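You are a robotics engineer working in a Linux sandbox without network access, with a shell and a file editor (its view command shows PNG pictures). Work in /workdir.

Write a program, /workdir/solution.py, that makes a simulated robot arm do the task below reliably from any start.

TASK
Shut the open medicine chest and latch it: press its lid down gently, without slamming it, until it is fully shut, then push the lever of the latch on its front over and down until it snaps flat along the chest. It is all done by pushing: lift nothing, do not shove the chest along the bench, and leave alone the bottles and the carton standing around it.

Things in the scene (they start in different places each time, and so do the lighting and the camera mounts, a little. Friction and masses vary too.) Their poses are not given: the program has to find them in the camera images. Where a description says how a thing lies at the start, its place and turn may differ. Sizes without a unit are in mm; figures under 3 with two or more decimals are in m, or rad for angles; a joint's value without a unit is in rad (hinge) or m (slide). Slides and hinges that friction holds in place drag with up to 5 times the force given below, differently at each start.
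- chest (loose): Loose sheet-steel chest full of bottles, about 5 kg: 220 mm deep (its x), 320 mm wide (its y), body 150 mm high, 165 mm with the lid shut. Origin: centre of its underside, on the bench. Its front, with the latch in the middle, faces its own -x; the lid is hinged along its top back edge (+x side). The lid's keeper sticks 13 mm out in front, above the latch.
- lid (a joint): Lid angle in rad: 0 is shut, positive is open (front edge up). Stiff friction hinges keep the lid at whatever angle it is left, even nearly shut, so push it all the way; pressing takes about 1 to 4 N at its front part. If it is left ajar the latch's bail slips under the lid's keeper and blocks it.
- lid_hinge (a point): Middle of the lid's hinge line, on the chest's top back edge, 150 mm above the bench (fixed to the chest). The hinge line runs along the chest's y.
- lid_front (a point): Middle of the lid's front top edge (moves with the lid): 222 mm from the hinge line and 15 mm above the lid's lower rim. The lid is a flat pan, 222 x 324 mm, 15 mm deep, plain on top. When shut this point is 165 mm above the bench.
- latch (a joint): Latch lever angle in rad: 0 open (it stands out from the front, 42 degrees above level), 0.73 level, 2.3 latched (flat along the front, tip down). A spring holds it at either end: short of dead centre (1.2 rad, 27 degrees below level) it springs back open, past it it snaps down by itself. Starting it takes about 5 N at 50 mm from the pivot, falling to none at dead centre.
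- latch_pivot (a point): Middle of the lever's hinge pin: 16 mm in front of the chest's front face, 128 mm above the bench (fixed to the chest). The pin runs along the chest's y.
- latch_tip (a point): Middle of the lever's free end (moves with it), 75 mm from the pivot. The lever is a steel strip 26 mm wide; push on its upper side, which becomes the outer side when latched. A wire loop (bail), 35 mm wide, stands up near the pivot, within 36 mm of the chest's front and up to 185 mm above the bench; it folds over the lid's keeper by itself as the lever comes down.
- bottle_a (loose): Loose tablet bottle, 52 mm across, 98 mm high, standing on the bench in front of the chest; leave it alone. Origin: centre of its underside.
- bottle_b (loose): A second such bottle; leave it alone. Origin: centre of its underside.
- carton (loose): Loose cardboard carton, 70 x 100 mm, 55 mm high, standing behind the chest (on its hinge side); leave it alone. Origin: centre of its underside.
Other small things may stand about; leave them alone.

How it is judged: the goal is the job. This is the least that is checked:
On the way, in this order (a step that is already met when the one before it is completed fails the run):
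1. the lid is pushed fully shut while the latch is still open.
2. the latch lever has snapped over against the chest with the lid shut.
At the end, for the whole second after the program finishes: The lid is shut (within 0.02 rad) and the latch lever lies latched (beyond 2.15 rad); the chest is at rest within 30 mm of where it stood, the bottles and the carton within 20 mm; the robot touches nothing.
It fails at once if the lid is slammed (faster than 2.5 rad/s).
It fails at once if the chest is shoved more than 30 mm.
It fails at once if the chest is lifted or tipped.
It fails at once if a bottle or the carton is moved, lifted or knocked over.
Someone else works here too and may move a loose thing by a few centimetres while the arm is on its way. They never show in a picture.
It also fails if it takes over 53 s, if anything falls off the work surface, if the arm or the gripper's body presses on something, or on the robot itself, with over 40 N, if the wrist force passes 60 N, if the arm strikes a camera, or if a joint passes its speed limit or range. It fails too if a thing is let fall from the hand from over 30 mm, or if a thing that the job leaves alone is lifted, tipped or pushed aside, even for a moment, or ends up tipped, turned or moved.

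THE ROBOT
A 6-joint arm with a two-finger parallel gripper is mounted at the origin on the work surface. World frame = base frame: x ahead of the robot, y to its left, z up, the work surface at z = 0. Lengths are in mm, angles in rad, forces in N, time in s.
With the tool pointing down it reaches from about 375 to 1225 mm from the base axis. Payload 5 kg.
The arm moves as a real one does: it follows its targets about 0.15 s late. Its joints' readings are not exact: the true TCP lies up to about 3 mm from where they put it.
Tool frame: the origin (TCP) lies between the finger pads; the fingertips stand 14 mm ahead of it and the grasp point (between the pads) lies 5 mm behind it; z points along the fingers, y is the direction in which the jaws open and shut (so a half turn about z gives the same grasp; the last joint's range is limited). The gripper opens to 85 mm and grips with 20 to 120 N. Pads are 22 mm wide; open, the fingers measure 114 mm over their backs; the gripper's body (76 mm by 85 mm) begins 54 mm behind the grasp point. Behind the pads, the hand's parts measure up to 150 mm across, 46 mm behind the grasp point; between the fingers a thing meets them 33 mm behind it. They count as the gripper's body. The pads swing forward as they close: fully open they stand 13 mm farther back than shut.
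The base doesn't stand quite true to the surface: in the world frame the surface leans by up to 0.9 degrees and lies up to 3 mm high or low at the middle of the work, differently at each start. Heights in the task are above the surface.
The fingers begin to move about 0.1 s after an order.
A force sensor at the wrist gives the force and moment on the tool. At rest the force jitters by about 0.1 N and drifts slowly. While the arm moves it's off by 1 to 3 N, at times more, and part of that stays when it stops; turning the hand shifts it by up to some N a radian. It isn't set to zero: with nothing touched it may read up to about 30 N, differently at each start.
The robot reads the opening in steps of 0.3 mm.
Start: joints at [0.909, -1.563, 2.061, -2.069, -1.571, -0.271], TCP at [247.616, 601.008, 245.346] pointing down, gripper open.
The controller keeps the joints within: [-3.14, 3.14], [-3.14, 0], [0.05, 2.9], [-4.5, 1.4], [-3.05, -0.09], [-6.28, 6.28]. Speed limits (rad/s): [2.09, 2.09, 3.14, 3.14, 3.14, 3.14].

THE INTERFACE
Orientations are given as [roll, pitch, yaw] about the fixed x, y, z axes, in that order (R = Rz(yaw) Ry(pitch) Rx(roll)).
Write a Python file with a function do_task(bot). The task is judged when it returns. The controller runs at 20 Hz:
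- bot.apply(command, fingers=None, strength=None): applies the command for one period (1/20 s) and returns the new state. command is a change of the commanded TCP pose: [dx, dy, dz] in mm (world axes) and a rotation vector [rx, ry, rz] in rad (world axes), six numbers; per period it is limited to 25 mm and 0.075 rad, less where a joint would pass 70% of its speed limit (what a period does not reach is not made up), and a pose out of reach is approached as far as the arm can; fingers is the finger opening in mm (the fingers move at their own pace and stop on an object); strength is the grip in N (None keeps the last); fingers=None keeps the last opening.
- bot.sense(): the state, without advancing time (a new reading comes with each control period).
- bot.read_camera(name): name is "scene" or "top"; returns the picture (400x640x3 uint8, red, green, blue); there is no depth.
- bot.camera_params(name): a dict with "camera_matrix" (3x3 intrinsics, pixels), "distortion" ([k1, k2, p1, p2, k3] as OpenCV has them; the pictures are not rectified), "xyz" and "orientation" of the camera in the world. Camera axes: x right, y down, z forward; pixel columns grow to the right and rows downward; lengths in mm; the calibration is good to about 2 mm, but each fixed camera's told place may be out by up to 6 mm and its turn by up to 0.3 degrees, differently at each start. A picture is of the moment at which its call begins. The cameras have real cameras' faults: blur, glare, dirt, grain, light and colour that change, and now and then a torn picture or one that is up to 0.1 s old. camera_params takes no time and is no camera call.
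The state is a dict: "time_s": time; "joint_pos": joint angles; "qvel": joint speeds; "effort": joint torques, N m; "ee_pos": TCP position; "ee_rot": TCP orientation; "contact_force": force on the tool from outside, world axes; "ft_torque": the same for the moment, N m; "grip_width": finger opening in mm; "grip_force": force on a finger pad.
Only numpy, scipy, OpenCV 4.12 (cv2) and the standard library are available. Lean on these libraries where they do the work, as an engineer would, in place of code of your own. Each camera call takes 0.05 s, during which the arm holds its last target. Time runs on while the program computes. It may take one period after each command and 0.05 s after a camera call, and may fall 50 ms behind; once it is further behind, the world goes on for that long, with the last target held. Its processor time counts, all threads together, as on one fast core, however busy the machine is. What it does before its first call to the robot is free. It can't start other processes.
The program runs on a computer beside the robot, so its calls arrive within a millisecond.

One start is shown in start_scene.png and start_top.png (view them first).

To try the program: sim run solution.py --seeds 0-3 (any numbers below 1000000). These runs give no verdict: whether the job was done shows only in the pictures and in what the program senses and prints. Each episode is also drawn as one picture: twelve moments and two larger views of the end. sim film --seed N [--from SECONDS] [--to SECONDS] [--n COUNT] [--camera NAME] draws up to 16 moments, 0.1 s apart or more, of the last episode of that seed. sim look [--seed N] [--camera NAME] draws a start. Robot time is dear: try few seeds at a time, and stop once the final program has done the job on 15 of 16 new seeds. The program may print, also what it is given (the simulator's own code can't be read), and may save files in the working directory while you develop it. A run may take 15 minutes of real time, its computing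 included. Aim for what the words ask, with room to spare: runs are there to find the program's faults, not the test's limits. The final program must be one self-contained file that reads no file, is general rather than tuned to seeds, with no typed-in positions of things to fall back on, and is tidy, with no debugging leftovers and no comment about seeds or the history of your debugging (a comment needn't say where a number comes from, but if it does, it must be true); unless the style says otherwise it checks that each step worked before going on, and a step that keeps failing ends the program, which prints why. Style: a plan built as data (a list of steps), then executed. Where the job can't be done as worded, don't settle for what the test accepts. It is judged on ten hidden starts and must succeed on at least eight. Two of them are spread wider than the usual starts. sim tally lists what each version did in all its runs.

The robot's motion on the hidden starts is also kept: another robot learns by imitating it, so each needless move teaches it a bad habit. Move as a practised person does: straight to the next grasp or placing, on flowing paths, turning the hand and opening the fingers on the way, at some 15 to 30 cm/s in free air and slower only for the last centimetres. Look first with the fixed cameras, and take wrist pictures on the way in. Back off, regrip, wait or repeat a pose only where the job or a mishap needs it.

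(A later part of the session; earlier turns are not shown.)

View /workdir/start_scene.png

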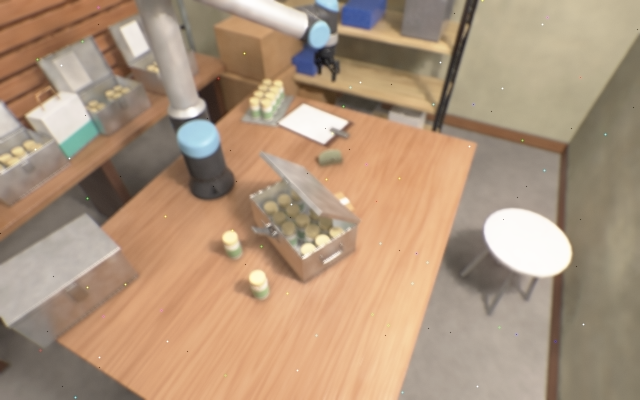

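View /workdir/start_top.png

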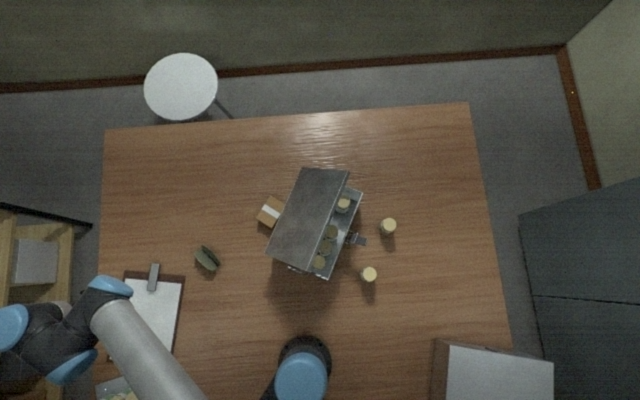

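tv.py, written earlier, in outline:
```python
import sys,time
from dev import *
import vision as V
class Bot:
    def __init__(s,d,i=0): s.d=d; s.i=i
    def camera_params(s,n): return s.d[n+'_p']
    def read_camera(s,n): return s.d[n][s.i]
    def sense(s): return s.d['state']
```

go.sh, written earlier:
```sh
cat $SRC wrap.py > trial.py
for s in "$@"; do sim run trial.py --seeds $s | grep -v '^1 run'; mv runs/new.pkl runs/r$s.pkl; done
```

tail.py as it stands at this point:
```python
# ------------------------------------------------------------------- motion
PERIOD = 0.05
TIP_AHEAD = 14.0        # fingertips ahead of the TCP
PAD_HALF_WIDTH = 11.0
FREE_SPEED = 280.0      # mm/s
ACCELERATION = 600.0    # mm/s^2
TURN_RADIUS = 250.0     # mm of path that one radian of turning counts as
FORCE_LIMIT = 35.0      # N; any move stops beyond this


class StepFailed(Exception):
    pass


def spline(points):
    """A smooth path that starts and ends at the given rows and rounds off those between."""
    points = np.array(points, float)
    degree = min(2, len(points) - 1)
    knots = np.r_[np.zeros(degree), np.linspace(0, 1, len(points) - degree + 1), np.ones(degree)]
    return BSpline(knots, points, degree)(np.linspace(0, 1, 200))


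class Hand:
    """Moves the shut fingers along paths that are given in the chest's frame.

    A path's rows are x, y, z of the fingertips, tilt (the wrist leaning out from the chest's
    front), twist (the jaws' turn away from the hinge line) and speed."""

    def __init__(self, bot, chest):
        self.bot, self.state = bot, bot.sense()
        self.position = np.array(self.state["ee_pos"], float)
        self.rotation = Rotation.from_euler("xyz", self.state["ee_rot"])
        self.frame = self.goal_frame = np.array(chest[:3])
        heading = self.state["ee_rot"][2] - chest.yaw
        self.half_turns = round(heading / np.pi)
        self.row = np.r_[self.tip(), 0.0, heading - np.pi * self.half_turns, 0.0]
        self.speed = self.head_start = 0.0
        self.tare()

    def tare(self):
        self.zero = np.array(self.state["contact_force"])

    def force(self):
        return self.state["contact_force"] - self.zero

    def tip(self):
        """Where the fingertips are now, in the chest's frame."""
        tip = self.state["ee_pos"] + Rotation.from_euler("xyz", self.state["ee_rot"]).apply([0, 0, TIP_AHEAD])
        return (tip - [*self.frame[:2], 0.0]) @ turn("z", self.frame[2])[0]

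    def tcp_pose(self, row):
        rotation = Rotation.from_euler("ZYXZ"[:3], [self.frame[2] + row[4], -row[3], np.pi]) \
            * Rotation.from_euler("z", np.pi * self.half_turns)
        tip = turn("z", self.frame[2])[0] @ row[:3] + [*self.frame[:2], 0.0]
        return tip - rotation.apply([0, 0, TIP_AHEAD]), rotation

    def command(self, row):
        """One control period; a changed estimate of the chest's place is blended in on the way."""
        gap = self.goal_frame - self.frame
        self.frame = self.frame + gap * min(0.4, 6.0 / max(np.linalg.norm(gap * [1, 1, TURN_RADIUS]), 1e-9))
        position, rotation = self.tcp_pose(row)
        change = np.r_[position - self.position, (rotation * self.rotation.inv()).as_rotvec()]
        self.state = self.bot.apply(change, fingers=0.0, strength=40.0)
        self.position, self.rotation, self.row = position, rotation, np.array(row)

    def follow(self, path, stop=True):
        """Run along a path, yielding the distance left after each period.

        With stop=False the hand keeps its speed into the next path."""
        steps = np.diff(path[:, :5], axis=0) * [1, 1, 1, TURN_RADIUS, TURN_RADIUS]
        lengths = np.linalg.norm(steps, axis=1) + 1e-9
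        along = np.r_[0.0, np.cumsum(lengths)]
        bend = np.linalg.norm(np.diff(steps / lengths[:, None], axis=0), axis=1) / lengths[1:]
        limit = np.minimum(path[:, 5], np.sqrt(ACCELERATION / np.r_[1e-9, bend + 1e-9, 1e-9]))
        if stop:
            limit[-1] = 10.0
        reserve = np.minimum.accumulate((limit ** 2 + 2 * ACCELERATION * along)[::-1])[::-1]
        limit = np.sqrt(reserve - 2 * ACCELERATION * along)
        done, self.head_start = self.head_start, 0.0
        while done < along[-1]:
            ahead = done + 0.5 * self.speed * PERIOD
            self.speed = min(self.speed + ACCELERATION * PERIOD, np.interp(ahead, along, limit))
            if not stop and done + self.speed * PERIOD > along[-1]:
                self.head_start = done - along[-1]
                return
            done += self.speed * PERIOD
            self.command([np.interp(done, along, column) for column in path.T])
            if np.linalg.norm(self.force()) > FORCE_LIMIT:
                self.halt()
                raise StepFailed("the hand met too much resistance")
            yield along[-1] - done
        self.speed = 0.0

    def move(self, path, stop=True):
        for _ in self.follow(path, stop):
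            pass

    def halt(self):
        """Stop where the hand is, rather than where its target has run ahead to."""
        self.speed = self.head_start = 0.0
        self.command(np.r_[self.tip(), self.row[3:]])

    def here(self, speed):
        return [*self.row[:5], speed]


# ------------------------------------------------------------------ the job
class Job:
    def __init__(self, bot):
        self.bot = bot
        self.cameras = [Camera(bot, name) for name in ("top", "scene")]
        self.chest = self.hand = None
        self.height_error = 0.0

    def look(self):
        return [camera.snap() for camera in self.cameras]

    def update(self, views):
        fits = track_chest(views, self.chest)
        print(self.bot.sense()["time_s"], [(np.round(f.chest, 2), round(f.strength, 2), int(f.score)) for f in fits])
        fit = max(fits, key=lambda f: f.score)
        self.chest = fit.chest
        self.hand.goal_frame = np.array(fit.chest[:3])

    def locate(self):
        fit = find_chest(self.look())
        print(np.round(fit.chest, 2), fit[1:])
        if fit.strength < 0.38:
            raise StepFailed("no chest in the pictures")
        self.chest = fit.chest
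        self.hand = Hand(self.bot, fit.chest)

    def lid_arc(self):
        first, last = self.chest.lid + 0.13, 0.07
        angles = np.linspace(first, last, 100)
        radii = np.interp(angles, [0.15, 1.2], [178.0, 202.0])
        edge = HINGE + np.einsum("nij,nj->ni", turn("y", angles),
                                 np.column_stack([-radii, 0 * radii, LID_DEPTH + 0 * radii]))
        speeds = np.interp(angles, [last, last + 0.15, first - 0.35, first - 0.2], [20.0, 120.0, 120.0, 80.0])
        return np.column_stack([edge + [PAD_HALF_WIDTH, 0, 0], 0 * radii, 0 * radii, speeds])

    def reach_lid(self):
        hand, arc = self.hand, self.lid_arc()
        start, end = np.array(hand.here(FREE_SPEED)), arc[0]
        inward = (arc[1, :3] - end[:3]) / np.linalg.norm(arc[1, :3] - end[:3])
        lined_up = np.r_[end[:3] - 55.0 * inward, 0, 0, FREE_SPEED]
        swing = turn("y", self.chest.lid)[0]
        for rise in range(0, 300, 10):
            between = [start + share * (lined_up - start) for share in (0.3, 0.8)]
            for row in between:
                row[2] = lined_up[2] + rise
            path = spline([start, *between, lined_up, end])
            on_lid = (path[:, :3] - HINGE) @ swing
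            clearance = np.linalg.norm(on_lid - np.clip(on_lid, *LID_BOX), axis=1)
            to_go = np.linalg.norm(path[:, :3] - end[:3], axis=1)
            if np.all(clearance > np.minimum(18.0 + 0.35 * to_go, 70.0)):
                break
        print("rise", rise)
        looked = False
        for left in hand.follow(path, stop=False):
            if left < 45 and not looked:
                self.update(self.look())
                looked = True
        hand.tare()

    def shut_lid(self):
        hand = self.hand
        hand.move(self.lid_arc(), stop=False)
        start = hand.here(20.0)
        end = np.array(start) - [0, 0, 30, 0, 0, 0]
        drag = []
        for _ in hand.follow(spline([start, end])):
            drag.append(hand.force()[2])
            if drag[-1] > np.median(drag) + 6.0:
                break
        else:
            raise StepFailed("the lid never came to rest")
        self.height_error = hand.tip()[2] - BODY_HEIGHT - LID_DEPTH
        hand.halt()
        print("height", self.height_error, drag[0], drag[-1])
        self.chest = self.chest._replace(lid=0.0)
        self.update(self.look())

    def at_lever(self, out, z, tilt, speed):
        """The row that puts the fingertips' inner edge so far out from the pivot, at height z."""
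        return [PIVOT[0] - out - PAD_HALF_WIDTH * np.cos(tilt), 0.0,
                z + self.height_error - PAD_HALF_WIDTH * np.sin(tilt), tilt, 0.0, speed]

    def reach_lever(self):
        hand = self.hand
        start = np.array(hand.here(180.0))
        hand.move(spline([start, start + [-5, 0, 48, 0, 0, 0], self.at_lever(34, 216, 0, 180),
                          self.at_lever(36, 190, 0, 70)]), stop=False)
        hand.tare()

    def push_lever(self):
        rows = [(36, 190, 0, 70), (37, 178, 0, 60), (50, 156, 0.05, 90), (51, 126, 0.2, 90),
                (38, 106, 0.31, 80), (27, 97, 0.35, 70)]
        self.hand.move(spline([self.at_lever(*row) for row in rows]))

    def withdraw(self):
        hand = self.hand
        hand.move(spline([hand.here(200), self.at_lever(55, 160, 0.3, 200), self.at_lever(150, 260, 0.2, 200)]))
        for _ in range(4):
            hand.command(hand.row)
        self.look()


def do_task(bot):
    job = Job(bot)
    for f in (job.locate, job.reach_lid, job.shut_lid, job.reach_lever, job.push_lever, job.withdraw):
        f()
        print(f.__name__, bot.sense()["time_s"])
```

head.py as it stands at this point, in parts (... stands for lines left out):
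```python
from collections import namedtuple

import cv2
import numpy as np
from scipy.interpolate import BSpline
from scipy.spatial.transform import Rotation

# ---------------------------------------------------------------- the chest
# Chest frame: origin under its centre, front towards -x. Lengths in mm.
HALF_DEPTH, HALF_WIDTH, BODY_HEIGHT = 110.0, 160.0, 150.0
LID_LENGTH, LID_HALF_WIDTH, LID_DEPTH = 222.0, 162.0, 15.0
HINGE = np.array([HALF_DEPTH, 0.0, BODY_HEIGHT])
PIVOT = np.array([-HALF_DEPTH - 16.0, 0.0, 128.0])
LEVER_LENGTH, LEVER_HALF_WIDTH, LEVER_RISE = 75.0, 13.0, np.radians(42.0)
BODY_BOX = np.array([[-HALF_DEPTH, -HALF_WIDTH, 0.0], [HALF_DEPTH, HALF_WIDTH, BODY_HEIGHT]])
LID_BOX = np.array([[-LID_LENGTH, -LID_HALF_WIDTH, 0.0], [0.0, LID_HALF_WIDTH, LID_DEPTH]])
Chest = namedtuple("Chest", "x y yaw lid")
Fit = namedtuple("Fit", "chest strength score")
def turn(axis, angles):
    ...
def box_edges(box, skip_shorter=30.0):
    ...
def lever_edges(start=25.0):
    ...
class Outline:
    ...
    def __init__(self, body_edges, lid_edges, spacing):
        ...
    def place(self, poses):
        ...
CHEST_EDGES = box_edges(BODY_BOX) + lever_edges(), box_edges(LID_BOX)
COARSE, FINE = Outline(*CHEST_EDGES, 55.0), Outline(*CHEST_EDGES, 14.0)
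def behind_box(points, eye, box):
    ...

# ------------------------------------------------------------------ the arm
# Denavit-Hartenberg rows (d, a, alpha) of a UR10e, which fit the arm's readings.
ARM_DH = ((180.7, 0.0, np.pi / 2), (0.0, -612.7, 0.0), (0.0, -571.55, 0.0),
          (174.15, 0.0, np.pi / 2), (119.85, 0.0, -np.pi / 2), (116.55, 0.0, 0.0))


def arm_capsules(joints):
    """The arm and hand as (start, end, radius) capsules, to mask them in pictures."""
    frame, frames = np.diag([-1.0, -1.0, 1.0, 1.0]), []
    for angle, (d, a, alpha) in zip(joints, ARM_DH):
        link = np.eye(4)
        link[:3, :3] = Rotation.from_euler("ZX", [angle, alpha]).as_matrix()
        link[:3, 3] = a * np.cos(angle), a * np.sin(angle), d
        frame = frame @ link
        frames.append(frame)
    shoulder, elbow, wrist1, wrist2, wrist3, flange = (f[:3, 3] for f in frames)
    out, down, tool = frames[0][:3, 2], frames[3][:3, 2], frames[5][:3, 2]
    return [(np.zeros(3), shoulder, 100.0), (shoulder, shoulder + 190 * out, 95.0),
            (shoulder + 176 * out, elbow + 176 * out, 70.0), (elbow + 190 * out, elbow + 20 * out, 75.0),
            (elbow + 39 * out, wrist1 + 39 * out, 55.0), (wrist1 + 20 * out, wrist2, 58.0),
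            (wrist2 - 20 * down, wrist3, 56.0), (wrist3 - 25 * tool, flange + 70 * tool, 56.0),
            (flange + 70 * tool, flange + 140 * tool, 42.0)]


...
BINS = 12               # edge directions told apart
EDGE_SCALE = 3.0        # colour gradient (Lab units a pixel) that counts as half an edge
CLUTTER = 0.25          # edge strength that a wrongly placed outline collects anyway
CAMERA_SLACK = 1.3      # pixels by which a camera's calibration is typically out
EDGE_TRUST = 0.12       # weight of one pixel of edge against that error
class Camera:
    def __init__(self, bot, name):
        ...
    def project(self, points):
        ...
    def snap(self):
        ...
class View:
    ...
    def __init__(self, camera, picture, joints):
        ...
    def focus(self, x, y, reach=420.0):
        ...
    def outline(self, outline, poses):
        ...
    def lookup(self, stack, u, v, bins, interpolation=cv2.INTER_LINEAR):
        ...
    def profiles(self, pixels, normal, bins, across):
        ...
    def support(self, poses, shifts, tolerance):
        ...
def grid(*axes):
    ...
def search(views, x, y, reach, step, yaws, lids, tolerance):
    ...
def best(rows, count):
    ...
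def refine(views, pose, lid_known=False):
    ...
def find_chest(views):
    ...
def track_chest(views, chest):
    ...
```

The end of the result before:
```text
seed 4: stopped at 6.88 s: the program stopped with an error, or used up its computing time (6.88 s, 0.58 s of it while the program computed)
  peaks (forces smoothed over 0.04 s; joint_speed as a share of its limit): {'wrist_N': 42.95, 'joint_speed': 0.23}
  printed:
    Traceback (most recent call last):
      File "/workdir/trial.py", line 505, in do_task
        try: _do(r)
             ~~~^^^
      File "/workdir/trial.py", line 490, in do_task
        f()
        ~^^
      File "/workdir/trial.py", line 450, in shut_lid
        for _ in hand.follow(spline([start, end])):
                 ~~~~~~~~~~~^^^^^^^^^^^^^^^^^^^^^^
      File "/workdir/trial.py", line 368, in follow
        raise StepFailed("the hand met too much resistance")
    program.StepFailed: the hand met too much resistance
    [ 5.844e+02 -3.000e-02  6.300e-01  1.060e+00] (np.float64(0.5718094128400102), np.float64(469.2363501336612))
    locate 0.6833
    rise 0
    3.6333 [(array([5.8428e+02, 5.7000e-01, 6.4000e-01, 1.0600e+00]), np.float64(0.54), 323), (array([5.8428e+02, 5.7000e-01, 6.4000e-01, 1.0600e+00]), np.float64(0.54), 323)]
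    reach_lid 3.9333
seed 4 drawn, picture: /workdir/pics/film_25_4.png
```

```bash
cd /workdir; cat > lg.py <<'E'
import pickle,sys,numpy as np
np.set_printoptions(precision=1,suppress=True,linewidth=200)
d=pickle.load(open(f'runs/r{sys.argv[1]}.pkl','rb')); a,b=map(float,sys.argv[2:4])
L=d['log']; p=d['pics'][0][1]['ee_pos'].copy(); f0=None
for c,s in L:
    p=p+c[:3]
    if a<=s['time_s']<=b:
        if f0 is None: f0=s['contact_force']
        print('%.2f'%s['time_s'],p,s['ee_pos'],s['contact_force']-f0,round(np.linalg.norm(c[:3])*20),round(s['grip_width'],1))
E
python3 lg.py 4 3 7
```

View /workdir/pics/film_25_4.png

```text
3.03 [595.6 162.1 379.5] [572.1 192.6 379.6] [0. 0. 0.] 275 0.0
3.08 [604.1 151.4 379.5] [580.6 181.8 379.6] [ 0.3 -0.  -0.1] 275 0.0
3.13 [612.7 140.6 379.5] [589.1 171.1 379.6] [0.2 1.1 1.6] 275 0.0
3.18 [621.2 129.9 379.5] [597.6 160.3 379.6] [ 1.5 -0.1  1.5] 275 0.0
3.23 [629.7 119.1 379.5] [606.2 149.5 379.6] [1.  0.  0.2] 275 0.0
3.28 [637.8 108.2 379.3] [614.7 138.8 379.6] [1.3 0.1 1.3] 272 0.0
3.33 [644.   97.8 378.6] [623.1 128.  379.6] [ 1.6 -0.6  1.1] 241 0.0
3.38 [648.4  88.3 377.5] [631.  117.2 379.4] [2.3 0.4 1.2] 212 0.0
3.43 [651.1  79.5 375.9] [637.8 106.8 378.8] [ 2.4 -0.9  0.9] 185 0.0
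3.48 [652.1  71.5 374.1] [643.3  96.8 377.9] [1.7 0.2 0.8] 166 0.0
3.53 [651.8  64.1 371.8] [647.1  87.5 376.7] [1.5 0.  1.1] 156 0.0
3.68 [649.9  57.4 369.2] [651.2  68.4 372.6] [ 0.8 -0.1  0.6] 148 0.0
3.73 [646.7  51.  366.2] [651.1  64.8 371.7] [1.5 0.6 1.7] 157 0.0
3.78 [642.7  45.5 363.2] [650.   60.2 370.1] [1.1 0.5 1.2] 147 0.0
3.83 [638.9  41.4 360.7] [647.8  55.1 367.8] [ 1.  -0.3  1. ] 123 0.0
3.88 [635.4  38.3 358.5] [644.9  50.  365.3] [ 0.  -0.4  0.1] 103 0.0
3.93 [632.2  35.9 356.7] [641.6  45.6 362.8] [ 0.6 -0.6  0.5] 86 0.0
3.98 [629.3  33.8 355.1] [638.2  41.8 360.5] [ 0.2 -0.9  0.6] 80 0.0
4.03 [626.4  31.7 353.3] [635.   38.7 358.5] [ 0.4 -0.6 -0.1] 80 0.0
4.08 [623.6  29.6 351.5] [631.9  36.  356.6] [ 0.3 -0.2  0. ] 80 0.0
4.13 [620.7  27.5 349.6] [628.9  33.6 354.8] [ 0.6 -0.6  0.3] 80 0.0
4.18 [617.9  25.4 347.7] [626.   31.3 353. ] [ 0.4 -0.9  0.9] 80 0.0
4.23 [615.1  23.3 345.6] [623.1  29.2 351.1] [ 0.9 -0.4  0.5] 80 0.0
4.28 [612.4  21.3 343.5] [620.2  27.1 349.2] [ 0.9 -0.2 -0.3] 80 0.0
4.33 [609.7  19.3 341.4] [617.4  25.  347.2] [0.7 0.2 0.3] 80 0.0
4.38 [607.   17.4 339.1] [614.7  22.9 345.2] [2.9 2.  2.7] 80 0.0
4.43 [604.4  15.4 336.8] [612.1  21.  343.3] [1.1 1.7 5.9] 80 -0.0
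4.48 [601.7  13.4 334.4] [609.5  19.  341.3] [0.8 1.9 5.7] 83 -0.0
4.53 [598.9  11.3 331.7] [606.8  17.  339.1] [1.5 1.5 5.9] 88 0.0
4.58 [595.9   9.2 328.7] [604.1  14.9 336.7] [1.2 1.7 5.8] 95 0.0
4.63 [592.8   6.9 325.5] [601.4  12.9 334.2] [1.7 1.1 6.2] 101 0.0
4.68 [589.6   4.5 321.8] [598.5  10.7 331.4] [1.6 0.5 5.7] 108 0.0
4.73 [586.2   2.  317.8] [595.5   8.5 328.3] [1.5 0.5 6.2] 116 0.0
4.78 [582.8  -0.5 313.6] [592.3   6.2 324.9] [0.8 0.2 7.1] 120 0.0
4.83 [579.5  -3.  309.2] [589.1   3.7 321.2] [1.3 0.8 6.8] 120 0.0
4.88 [576.3  -5.3 304.7] [585.8   1.3 317.2] [0.7 0.7 6.3] 120 0.0
4.93 [573.3  -7.6 300. ] [582.5  -1.1 312.9] [0.2 0.3 5.9] 120 0.0
4.98 [570.3  -9.7 295.3] [579.3  -3.5 308.6] [-0.1  0.3  5.9] 120 0.0
5.03 [567.5 -11.8 290.4] [576.2  -5.8 304. ] [-0.1  0.3  5.6] 120 0.0
5.08 [564.8 -13.8 285.4] [573.2  -8.1 299.4] [0.3 0.9 5.6] 120 0.0
5.13 [562.2 -15.7 280.3] [570.2 -10.2 294.6] [0.1 0.3 5.8] 120 -0.0
5.18 [559.8 -17.5 275.2] [567.4 -12.3 289.7] [-0.1 -0.2  5.4] 120 -0.0
5.23 [557.5 -19.2 269.9] [564.8 -14.2 284.7] [ 0.1 -0.7  4.7] 120 -0.0
5.28 [555.4 -20.8 264.5] [562.3 -16.1 279.5] [-0.4 -0.3  5.6] 120 -0.0
5.33 [553.4 -22.3 259.1] [559.8 -17.9 274.3] [-0.2 -1.   5.4] 120 -0.0
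5.38 [551.5 -23.6 253.5] [557.6 -19.5 269. ] [-1.1 -0.7  5.2] 120 -0.0
5.43 [549.8 -24.9 247.9] [555.4 -21.1 263.6] [-1.2 -0.5  4.7] 120 -0.0
5.48 [548.2 -26.1 242.2] [553.5 -22.6 258.1] [-0.5 -1.3  4.7] 120 -0.0
5.53 [546.8 -27.1 236.5] [551.6 -23.9 252.6] [-0.8 -1.   4.2] 120 -0.0
5.58 [545.5 -28.1 230.7] [549.9 -25.2 246.9] [-0.6 -0.4  5.5] 120 -0.0
5.63 [544.4 -28.9 224.9] [548.4 -26.3 241.3] [-0.7 -0.8  5. ] 120 -0.0
5.68 [543.4 -29.6 219. ] [547.  -27.3 235.5] [-0.9 -1.1  5.1] 120 -0.0
5.73 [542.7 -30.2 213.4] [545.7 -28.3 229.7] [-0.6 -1.7  5. ] 113 -0.0
5.78 [542.1 -30.5 208.8] [544.6 -29.1 223.8] [-1.2 -1.6  4.8] 93 -0.0
5.83 [541.7 -30.8 205. ] [543.7 -29.7 218.4] [-1.3 -2.1  4.2] 77 -0.0
5.88 [541.2 -31.3 201.8] [543.  -30.2 213.4] [-1.7 -1.8  3.7] 64 -0.0
5.93 [540.7 -31.6 199.2] [542.4 -30.7 209.2] [-1.2 -1.7  3.6] 54 -0.0
5.98 [540.4 -31.8 197. ] [541.7 -31.  205.3] [-0.8 -2.1  3.5] 45 -0.0
6.03 [540.1 -32.  195.2] [541.2 -31.4 202.2] [-0.6 -2.1  3.4] 37 -0.0
6.08 [539.9 -32.2 193.7] [540.8 -31.7 199.6] [-1.1 -1.9  3.7] 31 -0.0
6.13 [539.7 -32.3 192.4] [540.5 -31.9 197.4] [-0.9 -1.5  3.3] 26 -0.0
6.18 [539.7 -32.3 192.4] [540.2 -32.1 195.5] [-0.8 -1.7  3.5] 0 -0.0
6.23 [539.7 -32.3 191.4] [540.  -32.3 194.2] [-0.5 -1.7  3.3] 20 0.0
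6.28 [539.7 -32.3 190.4] [539.9 -32.4 193.2] [-1.6 -1.8  3.9] 20 -0.0
6.33 [539.7 -32.3 189.4] [539.9 -32.4 192.3] [-1.9 -1.7  3.9] 20 -0.0
6.38 [539.7 -32.3 188.4] [539.8 -32.4 191.3] [-1.  -1.8  3.8] 20 -0.0
6.43 [539.7 -32.3 187.4] [539.8 -32.5 190.4] [-1.7 -2.   3.6] 20 -0.0
6.48 [539.7 -32.3 186.4] [539.8 -32.5 189.4] [-1.8 -1.8  3.6] 20 -0.0
6.53 [539.7 -32.3 185.4] [539.8 -32.5 188.4] [-1.5 -1.8  3.7] 20 -0.0
6.58 [539.7 -32.3 184.4] [539.8 -32.4 187.4] [-1.8 -1.7  3.7] 20 -0.0
6.63 [539.7 -32.3 183.4] [539.8 -32.5 186.4] [-1.9 -2.1  3.8] 20 -0.0
6.68 [539.7 -32.3 182.4] [539.8 -32.5 185.4] [-1.9 -1.7  3.7] 20 -0.0
6.73 [539.7 -32.3 181.4] [539.8 -32.4 184.4] [-1.7 -1.5  3.5] 20 -0.0
6.78 [539.7 -32.3 180.4] [539.8 -32.5 183.4] [-1.8 -1.7  3.4] 20 -0.0
6.83 [539.7 -32.3 179.4] [540.  -32.6 182.7] [-19.5   2.5  36.1] 20 -0.0
6.88 [540.  -32.6 182.7] [540.3 -32.7 182.5] [-19.8   4.1  45.9] 67 -0.0
```

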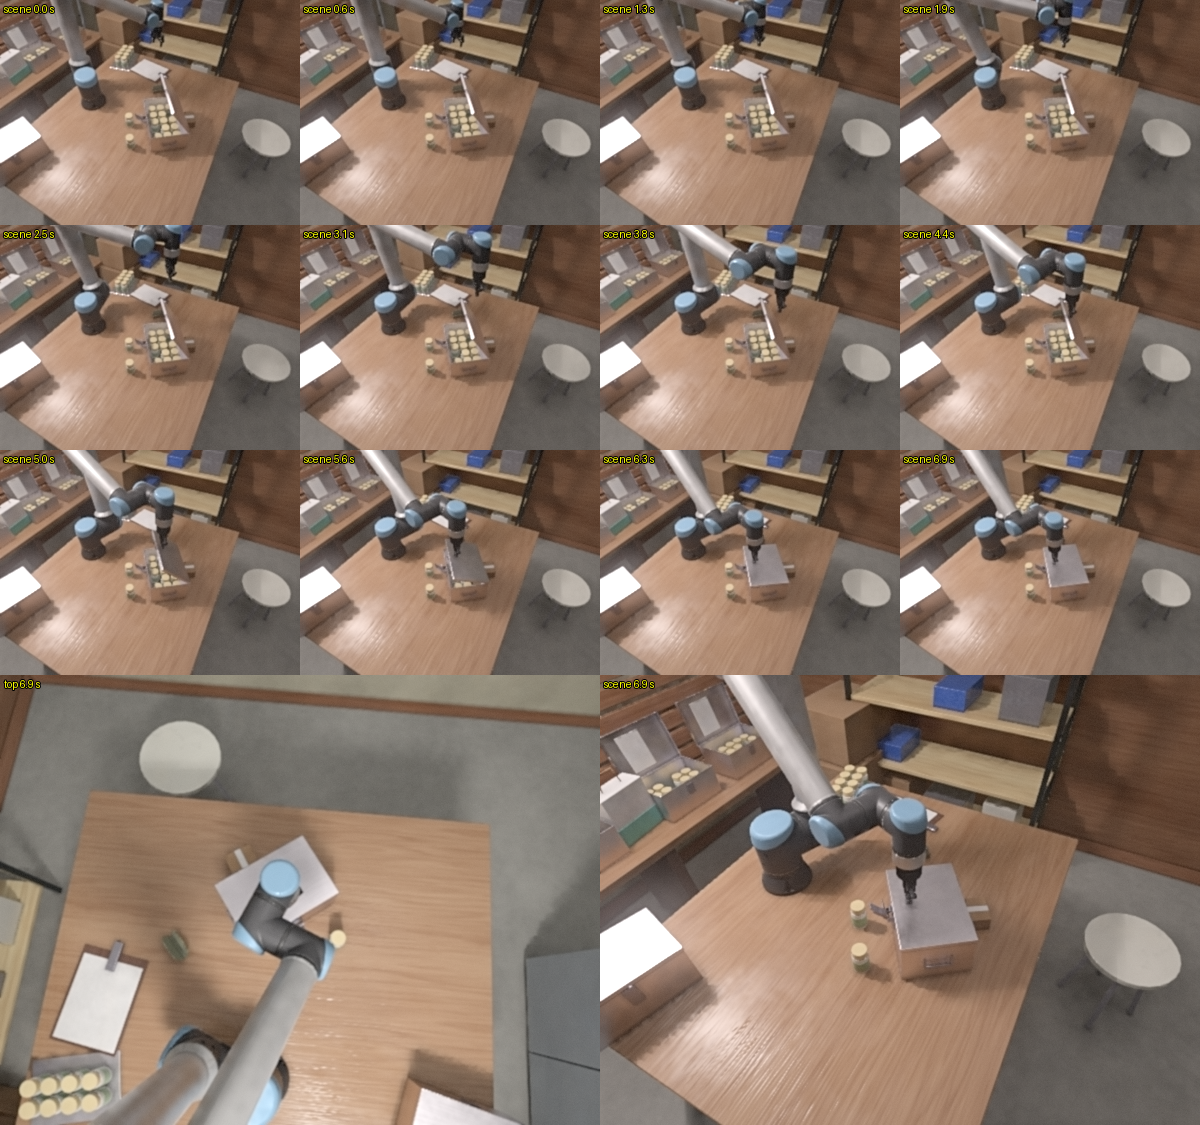

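```bash
cd /workdir; python3 - <<'E'
s=open('tail.py').read()
s=s.replace("self.speed = self.head_start = 0.0","self.speed = 0.0")
s=s.replace("        done, self.head_start = self.head_start, 0.0\n","        done = 0.0\n").replace("                self.head_start = done - along[-1]\n","")
s=s.replace("        steps = np.diff(path[:, :5]","""        if np.linalg.norm(path[0, :5] - self.row[:5]) > 0.01:
            path = np.vstack([self.here(path[0, 5]), path])
        steps = np.diff(path[:, :5]""")
s=s.replace("""        self.command(np.r_[self.tip(), self.row[3:]])""","""        force = self.force() @ turn("z", self.frame[2])[0]
        self.command(np.r_[self.tip() + force / max(np.linalg.norm(force), 1.0), self.row[3:]])""")
a=s.index("    def lid_arc"); b=s.index("    def reach_lid")
s=s[:a]+'''    def lid_arc(self):
        first = self.chest.lid + 0.13
        angles = np.linspace(first, -0.09, 250)
        radii = np.interp(angles, [0.15, 1.2], [180.0, 202.0])
        edge = HINGE + np.einsum("nij,nj->ni", turn("y", angles),
                                 np.column_stack([-radii, 0 * radii, LID_DEPTH + 0 * radii]))
        gap = edge[:, 2] - BODY_HEIGHT - LID_DEPTH
        speeds = np.minimum(np.interp(gap, [7.0, 10.0, 16.0, 35.0], [9.0, 18.0, 55.0, 140.0]),
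                            np.interp(first - angles, [0.17, 0.3], [80.0, 140.0]))
        return np.column_stack([edge + [PAD_HALF_WIDTH, 0, 0], 0 * radii, 0 * radii, speeds])

'''+s[b:]
a=s.index("        hand.move(self.lid_arc()"); b=s.index("        hand.halt()\n        print")
s=s[:a]+'''        drag = []
        for _ in hand.follow(self.lid_arc()):
            self.height_error = hand.tip()[2] - BODY_HEIGHT - LID_DEPTH
            drag.append(hand.force()[2])
            if self.height_error < 14.0 and drag[-1] > np.median(drag[-10:]) + 5.0:
                break
        else:
            raise StepFailed("the lid never came to rest")
'''+s[b:]
s=s.replace("drag[0], drag[-1]","np.round(drag[-4:],1)")
open('tail.py','w').write(s)
h=open('head.py').read()
h=h.replace("from collections","import numpy; numpy.set_printoptions(suppress=True,legacy='1.25')\nfrom collections",1)
open('head.py','w').write(h)
E
SRC="head.py tail.py" bash go.sh 7;  python3 lg.py 7 5.5 12
```

```text
seed 7: ran (12.71 s, 0.56 s of it while the program computed)
  peaks (forces smoothed over 0.04 s; joint_speed as a share of its limit): {'wrist_N': 15.25, 'joint_speed': 0.26}
  printed:
    [608.51 -36.3    1.9    1.05] (0.5654814014159169, 481.6571283413556)
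    locate 0.6583
    rise 0
    3.4583 [(array([608.25, -36.14,   1.9 ,   1.05]), 0.59, 418), (array([608.25, -36.14,   1.9 ,   1.05]), 0.59, 418)]
    reach_lid 3.7583
    height 3.433555991238535 [2.7 2.8 2.9 8.7]
    6.7583 [(array([610.07, -36.36,   1.9 ,  -0.  ]), 0.61, 271), (array([610.08, -36.39,   1.9 ,  -0.  ]), 0.61, 273)]
    shut_lid 6.7583
    reach_lever 7.8083
    push_lever 9.7083
    withdraw 11.4083
seed 7 drawn, picture: /workdir/pics/film_26_7.png
5.51 [626.3 -89.  200.8] [625.8 -86.8 214.9] [0. 0. 0.] 92 0.0
5.56 [626.5 -89.7 197.3] [626.1 -87.7 209.9] [ 0.  -0.6 -0.9] 71 0.0
5.61 [626.6 -90.2 194.5] [626.4 -88.6 205.3] [ 0.3 -0.3 -1.6] 57 0.0
5.66 [626.8 -90.5 192.4] [626.6 -89.3 201.3] [ 0.9 -0.6 -1.5] 43 0.0
5.71 [626.8 -90.7 190.8] [626.8 -89.9 198. ] [ 1.  -0.2 -1.5] 32 0.0
5.76 [626.9 -90.9 189.6] [626.9 -90.3 195.3] [ 0.9  0.2 -1.2] 24 0.0
5.81 [626.9 -91.  188.7] [627.1 -90.6 193.2] [ 1.   0.4 -1.2] 19 0.0
5.86 [627.  -91.1 187.9] [627.2 -90.8 191.5] [ 0.9  1.2 -0.7] 16 0.0
5.91 [627.  -91.2 187.2] [627.2 -91.  190.2] [ 1.1  1.2 -1. ] 13 0.0
5.96 [627.  -91.3 186.6] [627.3 -91.1 189.2] [ 1.   1.4 -1.2] 12 0.0
6.01 [627.  -91.3 186.1] [627.3 -91.2 188.4] [ 1.2  1.5 -1. ] 10 0.0
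6.06 [627.1 -91.4 185.7] [627.4 -91.3 187.7] [ 0.9  1.7 -1.3] 9 0.0
6.11 [627.1 -91.4 185.2] [627.4 -91.4 187.1] [ 1.2  1.7 -1.1] 9 0.0
6.16 [627.1 -91.5 184.8] [627.4 -91.4 186.5] [ 1.2  1.9 -1. ] 9 0.0
6.21 [627.1 -91.5 184.3] [627.4 -91.5 186. ] [ 1.   2.1 -1.3] 9 0.0
6.26 [627.1 -91.6 183.9] [627.5 -91.5 185.6] [ 1.3  2.2 -0.9] 9 0.0
6.31 [627.1 -91.6 183.4] [627.5 -91.6 185.1] [ 1.2  2.1 -1.1] 9 0.0
6.36 [627.2 -91.7 183. ] [627.5 -91.6 184.7] [ 1.1  2.3 -0.9] 9 0.0
6.41 [627.2 -91.7 182.5] [627.5 -91.7 184.2] [ 1.3  2.2 -1.2] 9 0.0
6.46 [627.2 -91.7 182.1] [627.5 -91.7 183.8] [ 1.3  2.4 -1.1] 9 0.0
6.51 [627.2 -91.8 181.6] [627.6 -91.8 183.3] [ 1.2  2.5 -0.9] 9 0.0
6.56 [627.2 -91.8 181.2] [627.6 -91.8 182.9] [ 1.4  2.7 -0.9] 9 0.0
6.61 [627.2 -91.9 180.8] [627.6 -91.8 182.4] [0.5 3.7 4.9] 9 0.0
6.66 [627.9 -91.6 183.4] [627.7 -91.9 182.3] [-6.4  6.6 13.8] 54 0.0
6.81 [628.6 -91.9 184.9] [627.7 -91.7 182.9] [-1.5  1.6 -3.9] 34 0.0
6.86 [629.2 -92.3 187.8] [627.9 -91.7 183.4] [-1.1  1.9 -4. ] 61 0.0
6.91 [629.7 -93.2 192.3] [628.2 -91.8 184.6] [-1.3  2.  -4.6] 91 0.0
6.96 [630.3 -94.7 198. ] [628.6 -92.3 186.8] [-1.8  1.6 -4.5] 120 0.0
7.01 [631.3 -97.4 205. ] [629.2 -92.9 190.2] [-1.4  2.1 -5. ] 150 0.0
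7.06 [ 632.7 -101.5  212.1] [629.8 -94.2 194.9] [-2.2  2.4 -4.2] 167 0.0
7.11 [ 634.4 -106.5  218.1] [630.7 -96.4 200.6] [-1.4  2.7 -4.4] 160 0.0
7.16 [ 636.5 -112.6  223.1] [632.  -99.6 206.8] [-1.8  2.5 -4. ] 163 0.0
7.21 [ 638.9 -119.9  227. ] [ 633.6 -103.9  212.8] [-1.6  1.8 -3.8] 173 0.0
7.26 [ 641.6 -128.   229.9] [ 635.5 -109.2  218.3] [-1.4  2.4 -3.4] 180 0.0
7.31 [ 644.4 -136.4  231.5] [ 637.6 -115.5  222.8] [-1.2  2.4 -3. ] 180 0.0
7.36 [ 647.2 -144.9  232.3] [ 640.1 -122.7  226.4] [-0.8  2.6 -3.7] 180 0.0
7.41 [ 650.  -153.5  232.4] [ 642.7 -130.4  229. ] [-1.8  1.7 -3.6] 180 0.0
7.46 [ 652.8 -161.9  232.1] [ 645.4 -138.5  230.7] [-1.4  1.7 -3.8] 179 0.0
7.51 [ 655.6 -170.2  231.2] [ 648.1 -146.8  231.5] [-1.8  1.4 -3.6] 175 0.0
7.56 [ 658.2 -178.1  229.6] [ 650.9 -155.2  231.6] [-0.9  1.9 -3.5] 169 0.0
7.61 [ 660.6 -185.3  227.1] [ 653.6 -163.4  231.2] [-1.3  2.  -3.4] 160 0.0
7.66 [ 662.5 -191.3  223.7] [ 656.2 -171.4  230.1] [-0.8  2.2 -3.8] 142 0.0
7.71 [ 663.9 -195.5  219.8] [ 658.6 -178.8  228.2] [-0.7  1.2 -3.5] 119 0.0
7.76 [ 664.9 -198.3  215.2] [ 660.8 -185.2  225.5] [-0.9  1.2 -3.7] 109 0.0
7.81 [ 665.4 -199.8  210.9] [ 662.5 -190.5  222.2] [-0.8  1.1 -3.5] 92 0.0
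7.86 [ 665.5 -200.3  207.5] [ 663.7 -194.4  218.4] [-0.6  1.2 -3.4] 69 0.0
7.91 [ 665.7 -200.7  204. ] [ 664.5 -197.   214.4] [-1.   1.3 -4.1] 69 0.0
7.96 [ 665.9 -201.2  200.8] [ 665.  -198.6  210.5] [-1.1  1.4 -3.8] 67 0.0
8.01 [ 666.1 -202.   197.6] [ 665.3 -199.7  206.9] [-1.7  1.3 -3.6] 65 0.0
8.06 [ 666.4 -203.   194.6] [ 665.6 -200.6  203.5] [-1.7  2.  -3.7] 65 0.0
8.11 [ 666.8 -204.1  191.6] [ 665.9 -201.4  200.3] [-1.3  1.9 -4.3] 65 0.0
8.16 [ 667.3 -205.4  188.6] [ 666.2 -202.3  197.1] [-1.6  2.1 -4.2] 65 0.0
8.21 [ 667.8 -206.9  185.7] [ 666.7 -203.5  194.3] [-1.6 -2.9  4.6] 66 -0.0
8.26 [ 668.3 -208.5  182.7] [ 667.5 -205.2  191.8] [-2.  -7.1  7.3] 68 -0.0
8.31 [ 668.8 -210.   179.7] [ 668.  -206.5  189. ] [-0.2  1.9  0.3] 68 -0.0
8.36 [ 669.2 -211.3  176.6] [ 668.3 -207.7  185.7] [-0.2  0.5  0.3] 68 -0.0
8.41 [ 669.6 -212.4  173.5] [ 668.8 -209.1  182.6] [-1.2  1.   1.2] 67 -0.0
8.46 [ 669.9 -213.3  170.3] [ 669.3 -210.4  179.6] [-0.3  0.3  1.2] 65 -0.0
8.51 [ 670.2 -214.   167.2] [ 669.7 -211.6  176.5] [-0.5 -0.2  1.6] 64 -0.0
8.56 [ 670.4 -214.6  164.2] [ 670.  -212.7  173.4] [ 0.  -0.2  1.1] 63 -0.0
8.61 [ 670.5 -215.1  161.1] [ 670.3 -213.6  170.3] [-0.2 -0.8  1.4] 61 -0.0
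8.66 [ 670.7 -215.5  158.2] [ 670.6 -214.4  167.3] [ 0.4 -0.8  1.1] 60 -0.0
8.71 [ 670.7 -215.7  155.2] [ 670.8 -215.   164.2] [ 0.4 -1.4  0.3] 59 -0.0
8.76 [ 670.8 -215.8  152.3] [ 671.  -215.5  161.2] [ 0.1 -1.8  1. ] 58 -0.0
8.81 [ 670.8 -215.8  149.4] [ 671.1 -215.8  158.2] [ 0.2 -1.6  0.8] 58 -0.0
8.86 [ 670.7 -215.7  146.5] [ 671.1 -216.   155.2] [ 0.4 -1.7  0.5] 58 -0.0
8.91 [ 670.6 -215.4  143.7] [ 671.2 -216.1  152.3] [ 0.5 -2.   0.2] 57 -0.0
8.96 [ 670.5 -214.9  140.9] [ 671.1 -216.1  149.4] [ 0.6 -1.6 -0. ] 57 -0.0
9.01 [ 670.3 -214.3  138.1] [ 671.1 -215.9  146.5] [ 0.8 -1.6 -0.4] 57 -0.0
9.06 [ 670.  -213.5  135.5] [ 670.9 -215.6  143.6] [ 0.4 -1.8 -0.9] 56 -0.0
9.11 [ 669.7 -212.6  132.8] [ 670.7 -215.   140.8] [ 0.5 -1.8 -1.8] 56 -0.0
9.16 [ 669.3 -211.4  130.3] [ 670.5 -214.4  138.1] [ 1.  -1.8 -1.8] 56 -0.0
9.21 [ 668.8 -210.1  127.9] [ 670.2 -213.5  135.3] [ 0.3 -1.8 -2.5] 56 -0.0
9.26 [ 668.3 -208.6  125.5] [ 669.8 -212.5  132.7] [ 0.4 -2.4 -2.5] 57 -0.0
9.31 [ 667.8 -207.1  123.1] [ 669.4 -211.3  130.2] [ 0.1 -2.1 -2.3] 57 -0.0
9.36 [ 667.3 -205.4  120.8] [ 668.9 -210.   127.7] [-0.2 -1.3 -2.6] 58 -0.0
9.41 [ 666.7 -203.7  118.6] [ 668.4 -208.5  125.2] [-0.7 -0.2 -3. ] 58 -0.0
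9.46 [ 666.1 -201.9  116.4] [ 667.8 -206.8  122.8] [-1.   0.1 -3.9] 58 -0.0
9.51 [ 665.4 -200.   114.3] [ 667.2 -205.1  120.4] [-1.   1.1 -3.7] 58 0.0
9.56 [ 664.8 -198.1  112.2] [ 666.5 -203.3  118.2] [-0.9  1.8 -3.5] 57 0.0
9.61 [ 664.3 -196.6  110.7] [ 665.9 -201.5  116. ] [-1.4  1.9 -3.6] 45 0.0
9.66 [ 664.1 -196.1  110.3] [ 665.3 -199.7  114. ] [-1.2  1.8 -3.8] 12 0.0
9.71 [ 664.  -195.7  109.8] [ 664.8 -198.2  112.4] [-1.3  1.7 -4.2] 13 0.0
9.76 [ 664.2 -196.2  111.2] [ 664.4 -197.2  111.3] [-1.3  1.3 -4.4] 30 0.0
9.81 [ 664.5 -197.4  113.9] [ 664.2 -196.6  110.8] [-1.1  1.3 -4.6] 59 0.0
9.86 [ 665.1 -199.1  117.9] [ 664.1 -196.6  111.4] [-1.1  2.  -4.4] 88 0.0
9.91 [ 666.  -201.6  123.2] [ 664.3 -197.2  113.1] [-0.9  1.7 -4.4] 118 0.0
9.96 [ 667.1 -204.9  129.7] [ 664.8 -198.5  116.2] [-1.1  1.3 -4.2] 147 0.0
10.01 [ 668.4 -208.9  137.4] [ 665.4 -200.5  120.4] [-1.   2.5 -4.5] 177 0.0
10.06 [ 670.1 -213.7  145.8] [ 666.4 -203.2  125.9] [-1.4  2.2 -5.1] 196 0.0
10.11 [ 671.7 -218.6  154.2] [ 667.6 -206.6  132.5] [-1.1  2.  -4.6] 196 0.0
10.16 [ 673.4 -223.7  162.4] [ 669.  -210.7  140. ] [-1.4  1.3 -4.2] 196 0.0
10.21 [ 675.2 -229.   170.5] [ 670.6 -215.3  147.8] [-1.7  1.9 -4.3] 196 0.0
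10.26 [ 677.  -234.3  178.5] [ 672.3 -220.1  155.9] [-1.3  2.2 -4.4] 196 0.0
10.31 [ 678.9 -239.8  186.4] [ 674.1 -225.1  163.9] [-1.6  2.3 -4.3] 196 0.0
10.36 [ 680.8 -245.4  194.2] [ 675.8 -230.4  171.9] [-1.9  1.6 -4.4] 196 0.0
10.41 [ 682.7 -251.1  201.9] [ 677.7 -235.7  179.9] [-1.7  1.2 -3.2] 196 0.0
10.46 [ 684.7 -256.9  209.6] [ 679.5 -241.2  187.8] [-0.6  1.3 -3.6] 196 0.0
10.51 [ 686.6 -262.7  217.2] [ 681.4 -246.8  195.6] [-1.6  0.9 -3.6] 196 0.0
10.56 [ 688.6 -268.7  224.7] [ 683.3 -252.5  203.3] [-1.4  1.6 -2.6] 196 0.0
10.61 [ 690.7 -274.6  232.2] [ 685.3 -258.3  211. ] [-1.4  1.3 -3.1] 196 0.0
10.66 [ 692.7 -280.7  239.7] [ 687.3 -264.1  218.6] [-1.7  2.1 -3.2] 196 0.0
10.71 [ 694.8 -286.8  247. ] [ 689.3 -270.1  226.1] [-2.6  2.2 -3.3] 196 0.0
10.76 [ 696.9 -292.9  254.3] [ 691.3 -276.   233.6] [-1.8  1.4 -3.8] 195 0.0
10.81 [ 698.6 -298.1  260.5] [ 693.3 -282.1  241. ] [-2.2  1.6 -3.7] 165 0.0
10.86 [ 700.1 -302.4  265.5] [ 695.3 -288.   248.2] [-1.5  1.5 -2.5] 135 0.0
10.91 [ 701.2 -305.8  269.4] [ 697.2 -293.4  254.7] [-1.4  1.7 -3.4] 106 0.0
10.96 [ 702.1 -308.3  272.2] [ 698.8 -298.2  260.4] [-0.7  1.5 -4. ] 77 0.0
11.01 [ 702.6 -309.8  273.9] [ 700.1 -302.2  265.1] [-0.5  1.5 -3.3] 47 0.0
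11.06 [ 702.7 -310.3  274.5] [ 701.2 -305.3  268.7] [-1.   1.6 -3.2] 15 0.0
11.11 [ 702.9 -310.7  275. ] [ 701.9 -307.5  271.3] [-1.   1.3 -4.2] 13 0.0
11.16 [ 702.9 -310.7  275. ] [ 702.3 -308.9  273. ] [-1.2  1.3 -3.8] 0 0.0
11.21 [ 702.9 -310.7  275. ] [ 702.6 -309.8  273.9] [-1.3  1.6 -3.6] 0 0.0
11.26 [ 702.9 -310.7  275. ] [ 702.8 -310.2  274.5] [-1.2  1.2 -3.7] 0 0.0
11.31 [ 702.9 -310.7  275. ] [ 702.8 -310.5  274.7] [-1.2  1.3 -3.7] 0 0.0
```

View /workdir/pics/film_26_7.png

```bash
cd /workdir; sim film --seed 7 --from 7.9 --to 10.0 --n 12 --camera scene
```

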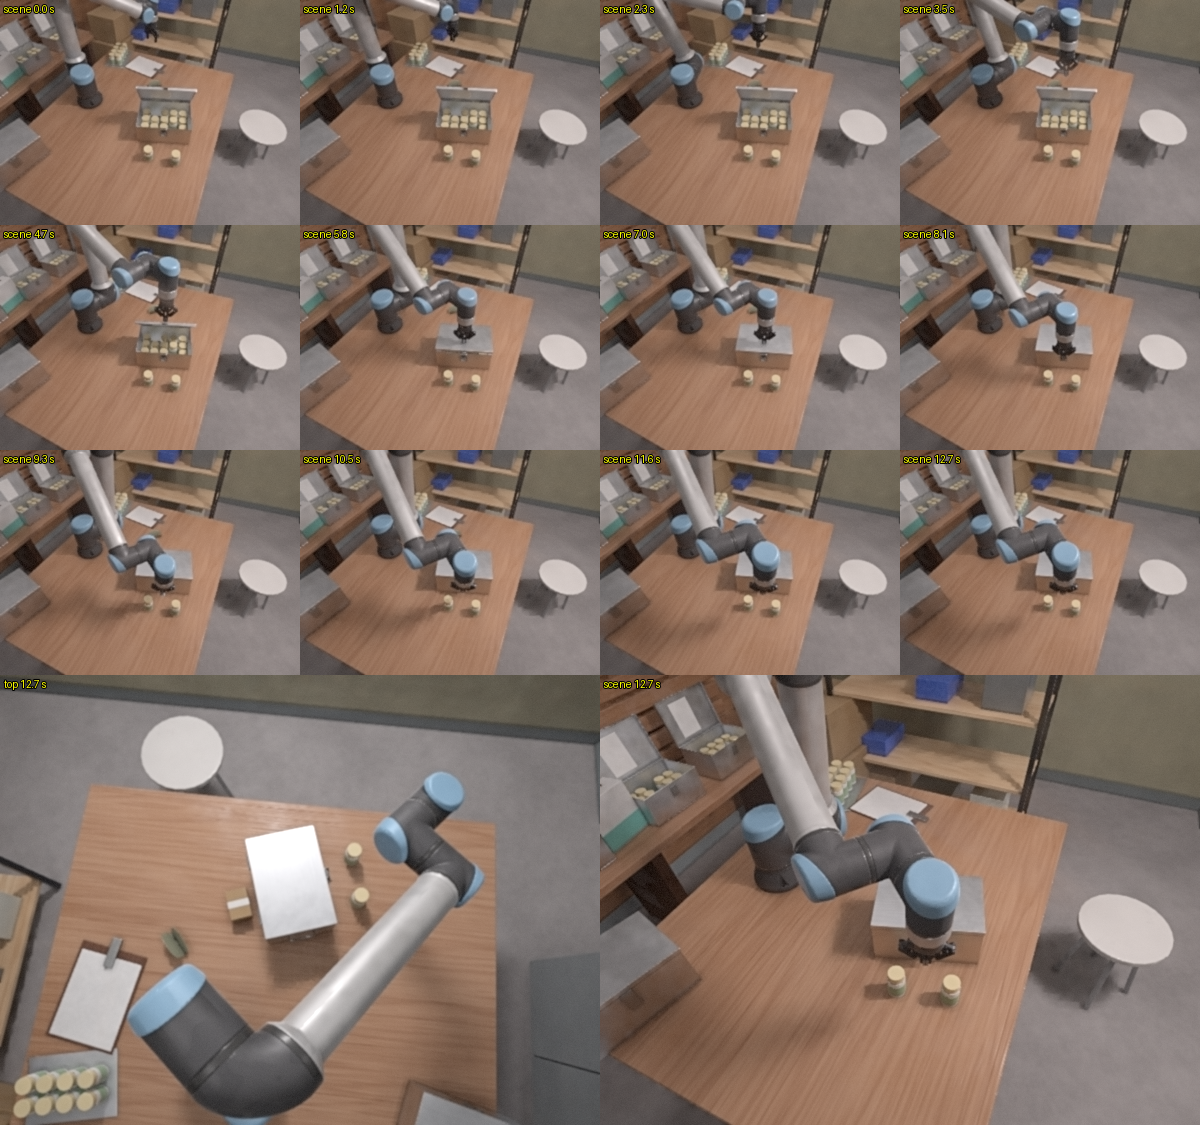

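```text
picture: /workdir/pics/part_0_7.png
```

View /workdir/pics/part_0_7.png

```bash
cd /workdir; python3 - <<'E'
s=open('head.py').read()
a=s.index("def arm_capsules"); b=s.index("    shoulder, elbow")
s=s[:a]+'''def arm_frames(joints):
    """The base frame and the six link frames."""
    frames = [np.diag([-1.0, -1.0, 1.0, 1.0])]
    for angle, (d, a, alpha) in zip(joints, ARM_DH):
        c, s, ca, sa = np.cos(angle), np.sin(angle), np.cos(alpha), np.sin(alpha)
        frames.append(frames[-1] @ [[c, -s * ca, s * sa, a * c], [s, c * ca, -c * sa, a * s],
                                    [0, sa, ca, d], [0, 0, 0, 1]])
    return np.array(frames)


def arm_joints(joints, position, tool_axis):
    """Joint angles near the given ones that put the TCP at a position, pointing along an axis."""
    def miss(angles):
        flange = arm_frames([*angles, 0.0])[-1, :3]
        return np.r_[flange[:, 3] + FLANGE_TO_TCP * flange[:, 2] - position, 300.0 * (flange[:, 2] - tool_axis)]
    return [*least_squares(miss, joints[:5], method="lm", xtol=1e-3).x, 0.0]


def arm_capsules(joints):
    """The arm and hand as (start, end, radius) capsules, to tell what they hide."""
    frames = arm_frames(joints)[1:]
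'''+s[b:]
s=s.replace("\n\n\ndef arm_frames","\nFLANGE_TO_TCP = 158.5\n\n\ndef arm_frames").replace("from scipy.spatial","from scipy.optimize import least_squares\nfrom scipy.spatial")
open('head.py','w').write(s)
E
cat > tw.py <<'E'
import time,pickle
from tv import Bot,load
from head import *
import os
if not os.path.exists('poses.pkl'):
    pickle.dump([tuple(find_chest([Camera(Bot(load(s)),n).snap() for n in('top','scene')]).chest) for s in range(24)],open('poses.pkl','wb'))
P=pickle.load(open('poses.pkl','rb'))
def gap(cam,q,pt):
    ray=(cam.eye-pt)/np.linalg.norm(cam.eye-pt); g=1e9
    for a,b,r in arm_capsules(q):
        d=np.linspace(a,b,20)-pt; g=min(g,(np.linalg.norm(d-np.outer(np.maximum(d@ray,0),ray),axis=1)-r).min())
    return g
C=grid(np.arange(-120,-400,-40),np.arange(-240,241,40),[230,300]); C=C[np.argsort(np.linalg.norm(C-[-165,0,100],axis=1))]
for s,c in enumerate(P):
    b=Bot(load(s)); R=turn('z',c[2])[0]; o=np.array([c[0],c[1],0]); pt=R@[-175,0,172]+o; out=[]
    for n in('top','scene'):
        cam=Camera(b,n); q=np.array([np.arctan2(c[1],c[0])-.3,-1.5,2.1,-2.2,-1.57,0]); res=None
        for k in C:
            p=R@k+o
            if np.hypot(*p[:2])<390: continue
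            t=.35; q=np.array(arm_joints(q,p,R@[np.sin(t),0,-np.cos(t)]))
            if gap(cam,q,pt)>25: res=k;break
        e=(cam.eye-o)@R
        out+=[res,bool(behind_box(np.array([[-175.,0,172]]),e,BODY_BOX+[[0,0,0],[0,0,15]])[0])]
    w=R@[-165-100,0,0]+o
    print(s,np.round(c,1),out,'wrist r',int(np.hypot(*w[:2])))
E
python3 tw.py
```

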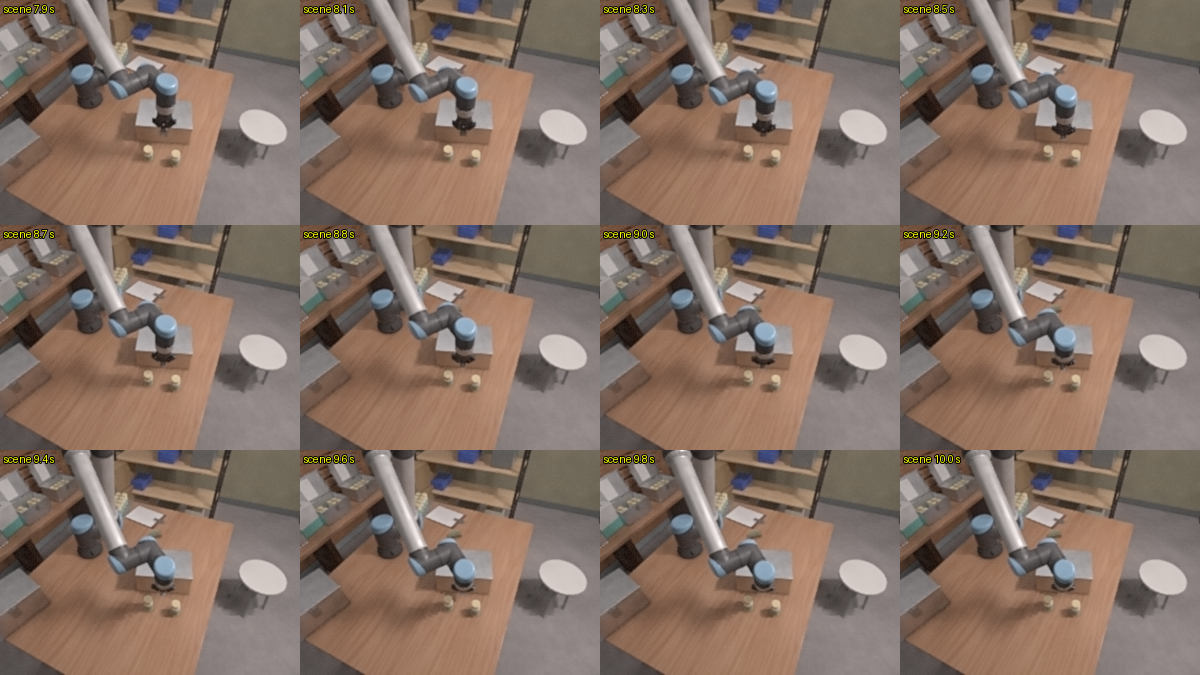

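```text
0 [ 512.1 -181.9    1.4    1. ] [array([-200,  -40,  230]), False, array([-160,   40,  230]), False] wrist r 649
1 [489.3 166.8   1.5   0.6] [array([-240,   40,  230]), False, array([-160,   40,  230]), False] wrist r 478
2 [ 611.8 -139.2    5.3    1.1] [array([-240,    0,  230]), False, array([-200,    0,  230]), False] wrist r 475
3 [576.8 -76.1   5.6   0.7] [array([-240,    0,  230]), False, array([-200,    0,  230]), False] wrist r 373
4 [584.3   0.1   0.6   1.1] [array([-240,  -40,  230]), False, array([-160,   40,  230]), False] wrist r 401
5 [548.  -52.7   1.    0.8] [array([-240,    0,  230]), False, array([-160,   40,  230]), False] wrist r 491
6 [485.2 -82.9   0.9   0.6] [array([-240,    0,  230]), False, array([-160,   40,  230]), False] wrist r 441
7 [608.3 -36.2   1.9   1.1] [array([-200,  -40,  230]), False, array([-120,    0,  230]), False] wrist r 750
8 [501.  126.    2.5   0.7] [array([-200,  -40,  230]), False, array([-160,  -40,  230]), False] wrist r 716
9 [632.7 -69.7   5.    0.7] [array([-240,  -40,  230]), False, array([-200,    0,  230]), False] wrist r 592
10 [493.2 -32.3   4.4   0.6] [array([-280,    0,  230]), False, array([-200,    0,  230]), False] wrist r 614
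11 [ 541.1 -172.1    3.7    0.9] [array([-160,  120,  230]), False, array([-160,  -40,  230]), False] wrist r 771
12 [584.9 161.5   1.5   0.8] [array([-240,   40,  230]), False, array([-160,   40,  230]), False] wrist r 577
13 [ 657.8 -139.5    4.6    0.8] [array([-200,  -80,  230]), False, array([-200,    0,  230]), False] wrist r 694
14 [ 442.6 -189.     0.7    0.7] [array([-240,    0,  230]), False, array([-160,   40,  230]), False] wrist r 436
15 [587.6 -76.9   4.5   0.8] [array([-280,    0,  230]), False, array([-200,    0,  230]), False] wrist r 666
16 [513.7 -66.1   1.9   0.9] [array([-240,    0,  230]), False, array([-160,   40,  230]), False] wrist r 680
17 [ 431.2 -231.7    3.8    0.8] [array([-160,  120,  230]), False, array([-160,  -40,  230]), False] wrist r 643
18 [ 528.9 -144.6    4.7    0.9] [array([-240,  -40,  230]), False, array([-200,    0,  230]), False] wrist r 552
19 [624.4 -58.    1.3   0.8] [array([-240,    0,  230]), False, array([-160,   40,  230]), False] wrist r 628
20 [ 546.5 -128.9    2.     1. ] [array([-200,  -40,  230]), False, array([-120,    0,  230]), False] wrist r 749
21 [506.7 -81.5   5.    0.6] [array([-240,    0,  230]), False, array([-200,    0,  230]), False] wrist r 469
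22 [471.5 -58.5   4.8   0.8] [array([-240,  -40,  230]), False, array([-200,    0,  230]), False] wrist r 503
23 [ 588.1 -178.1    4.8    0.8] [array([-240,  -40,  230]), False, array([-200,    0,  230]), False] wrist r 561
```

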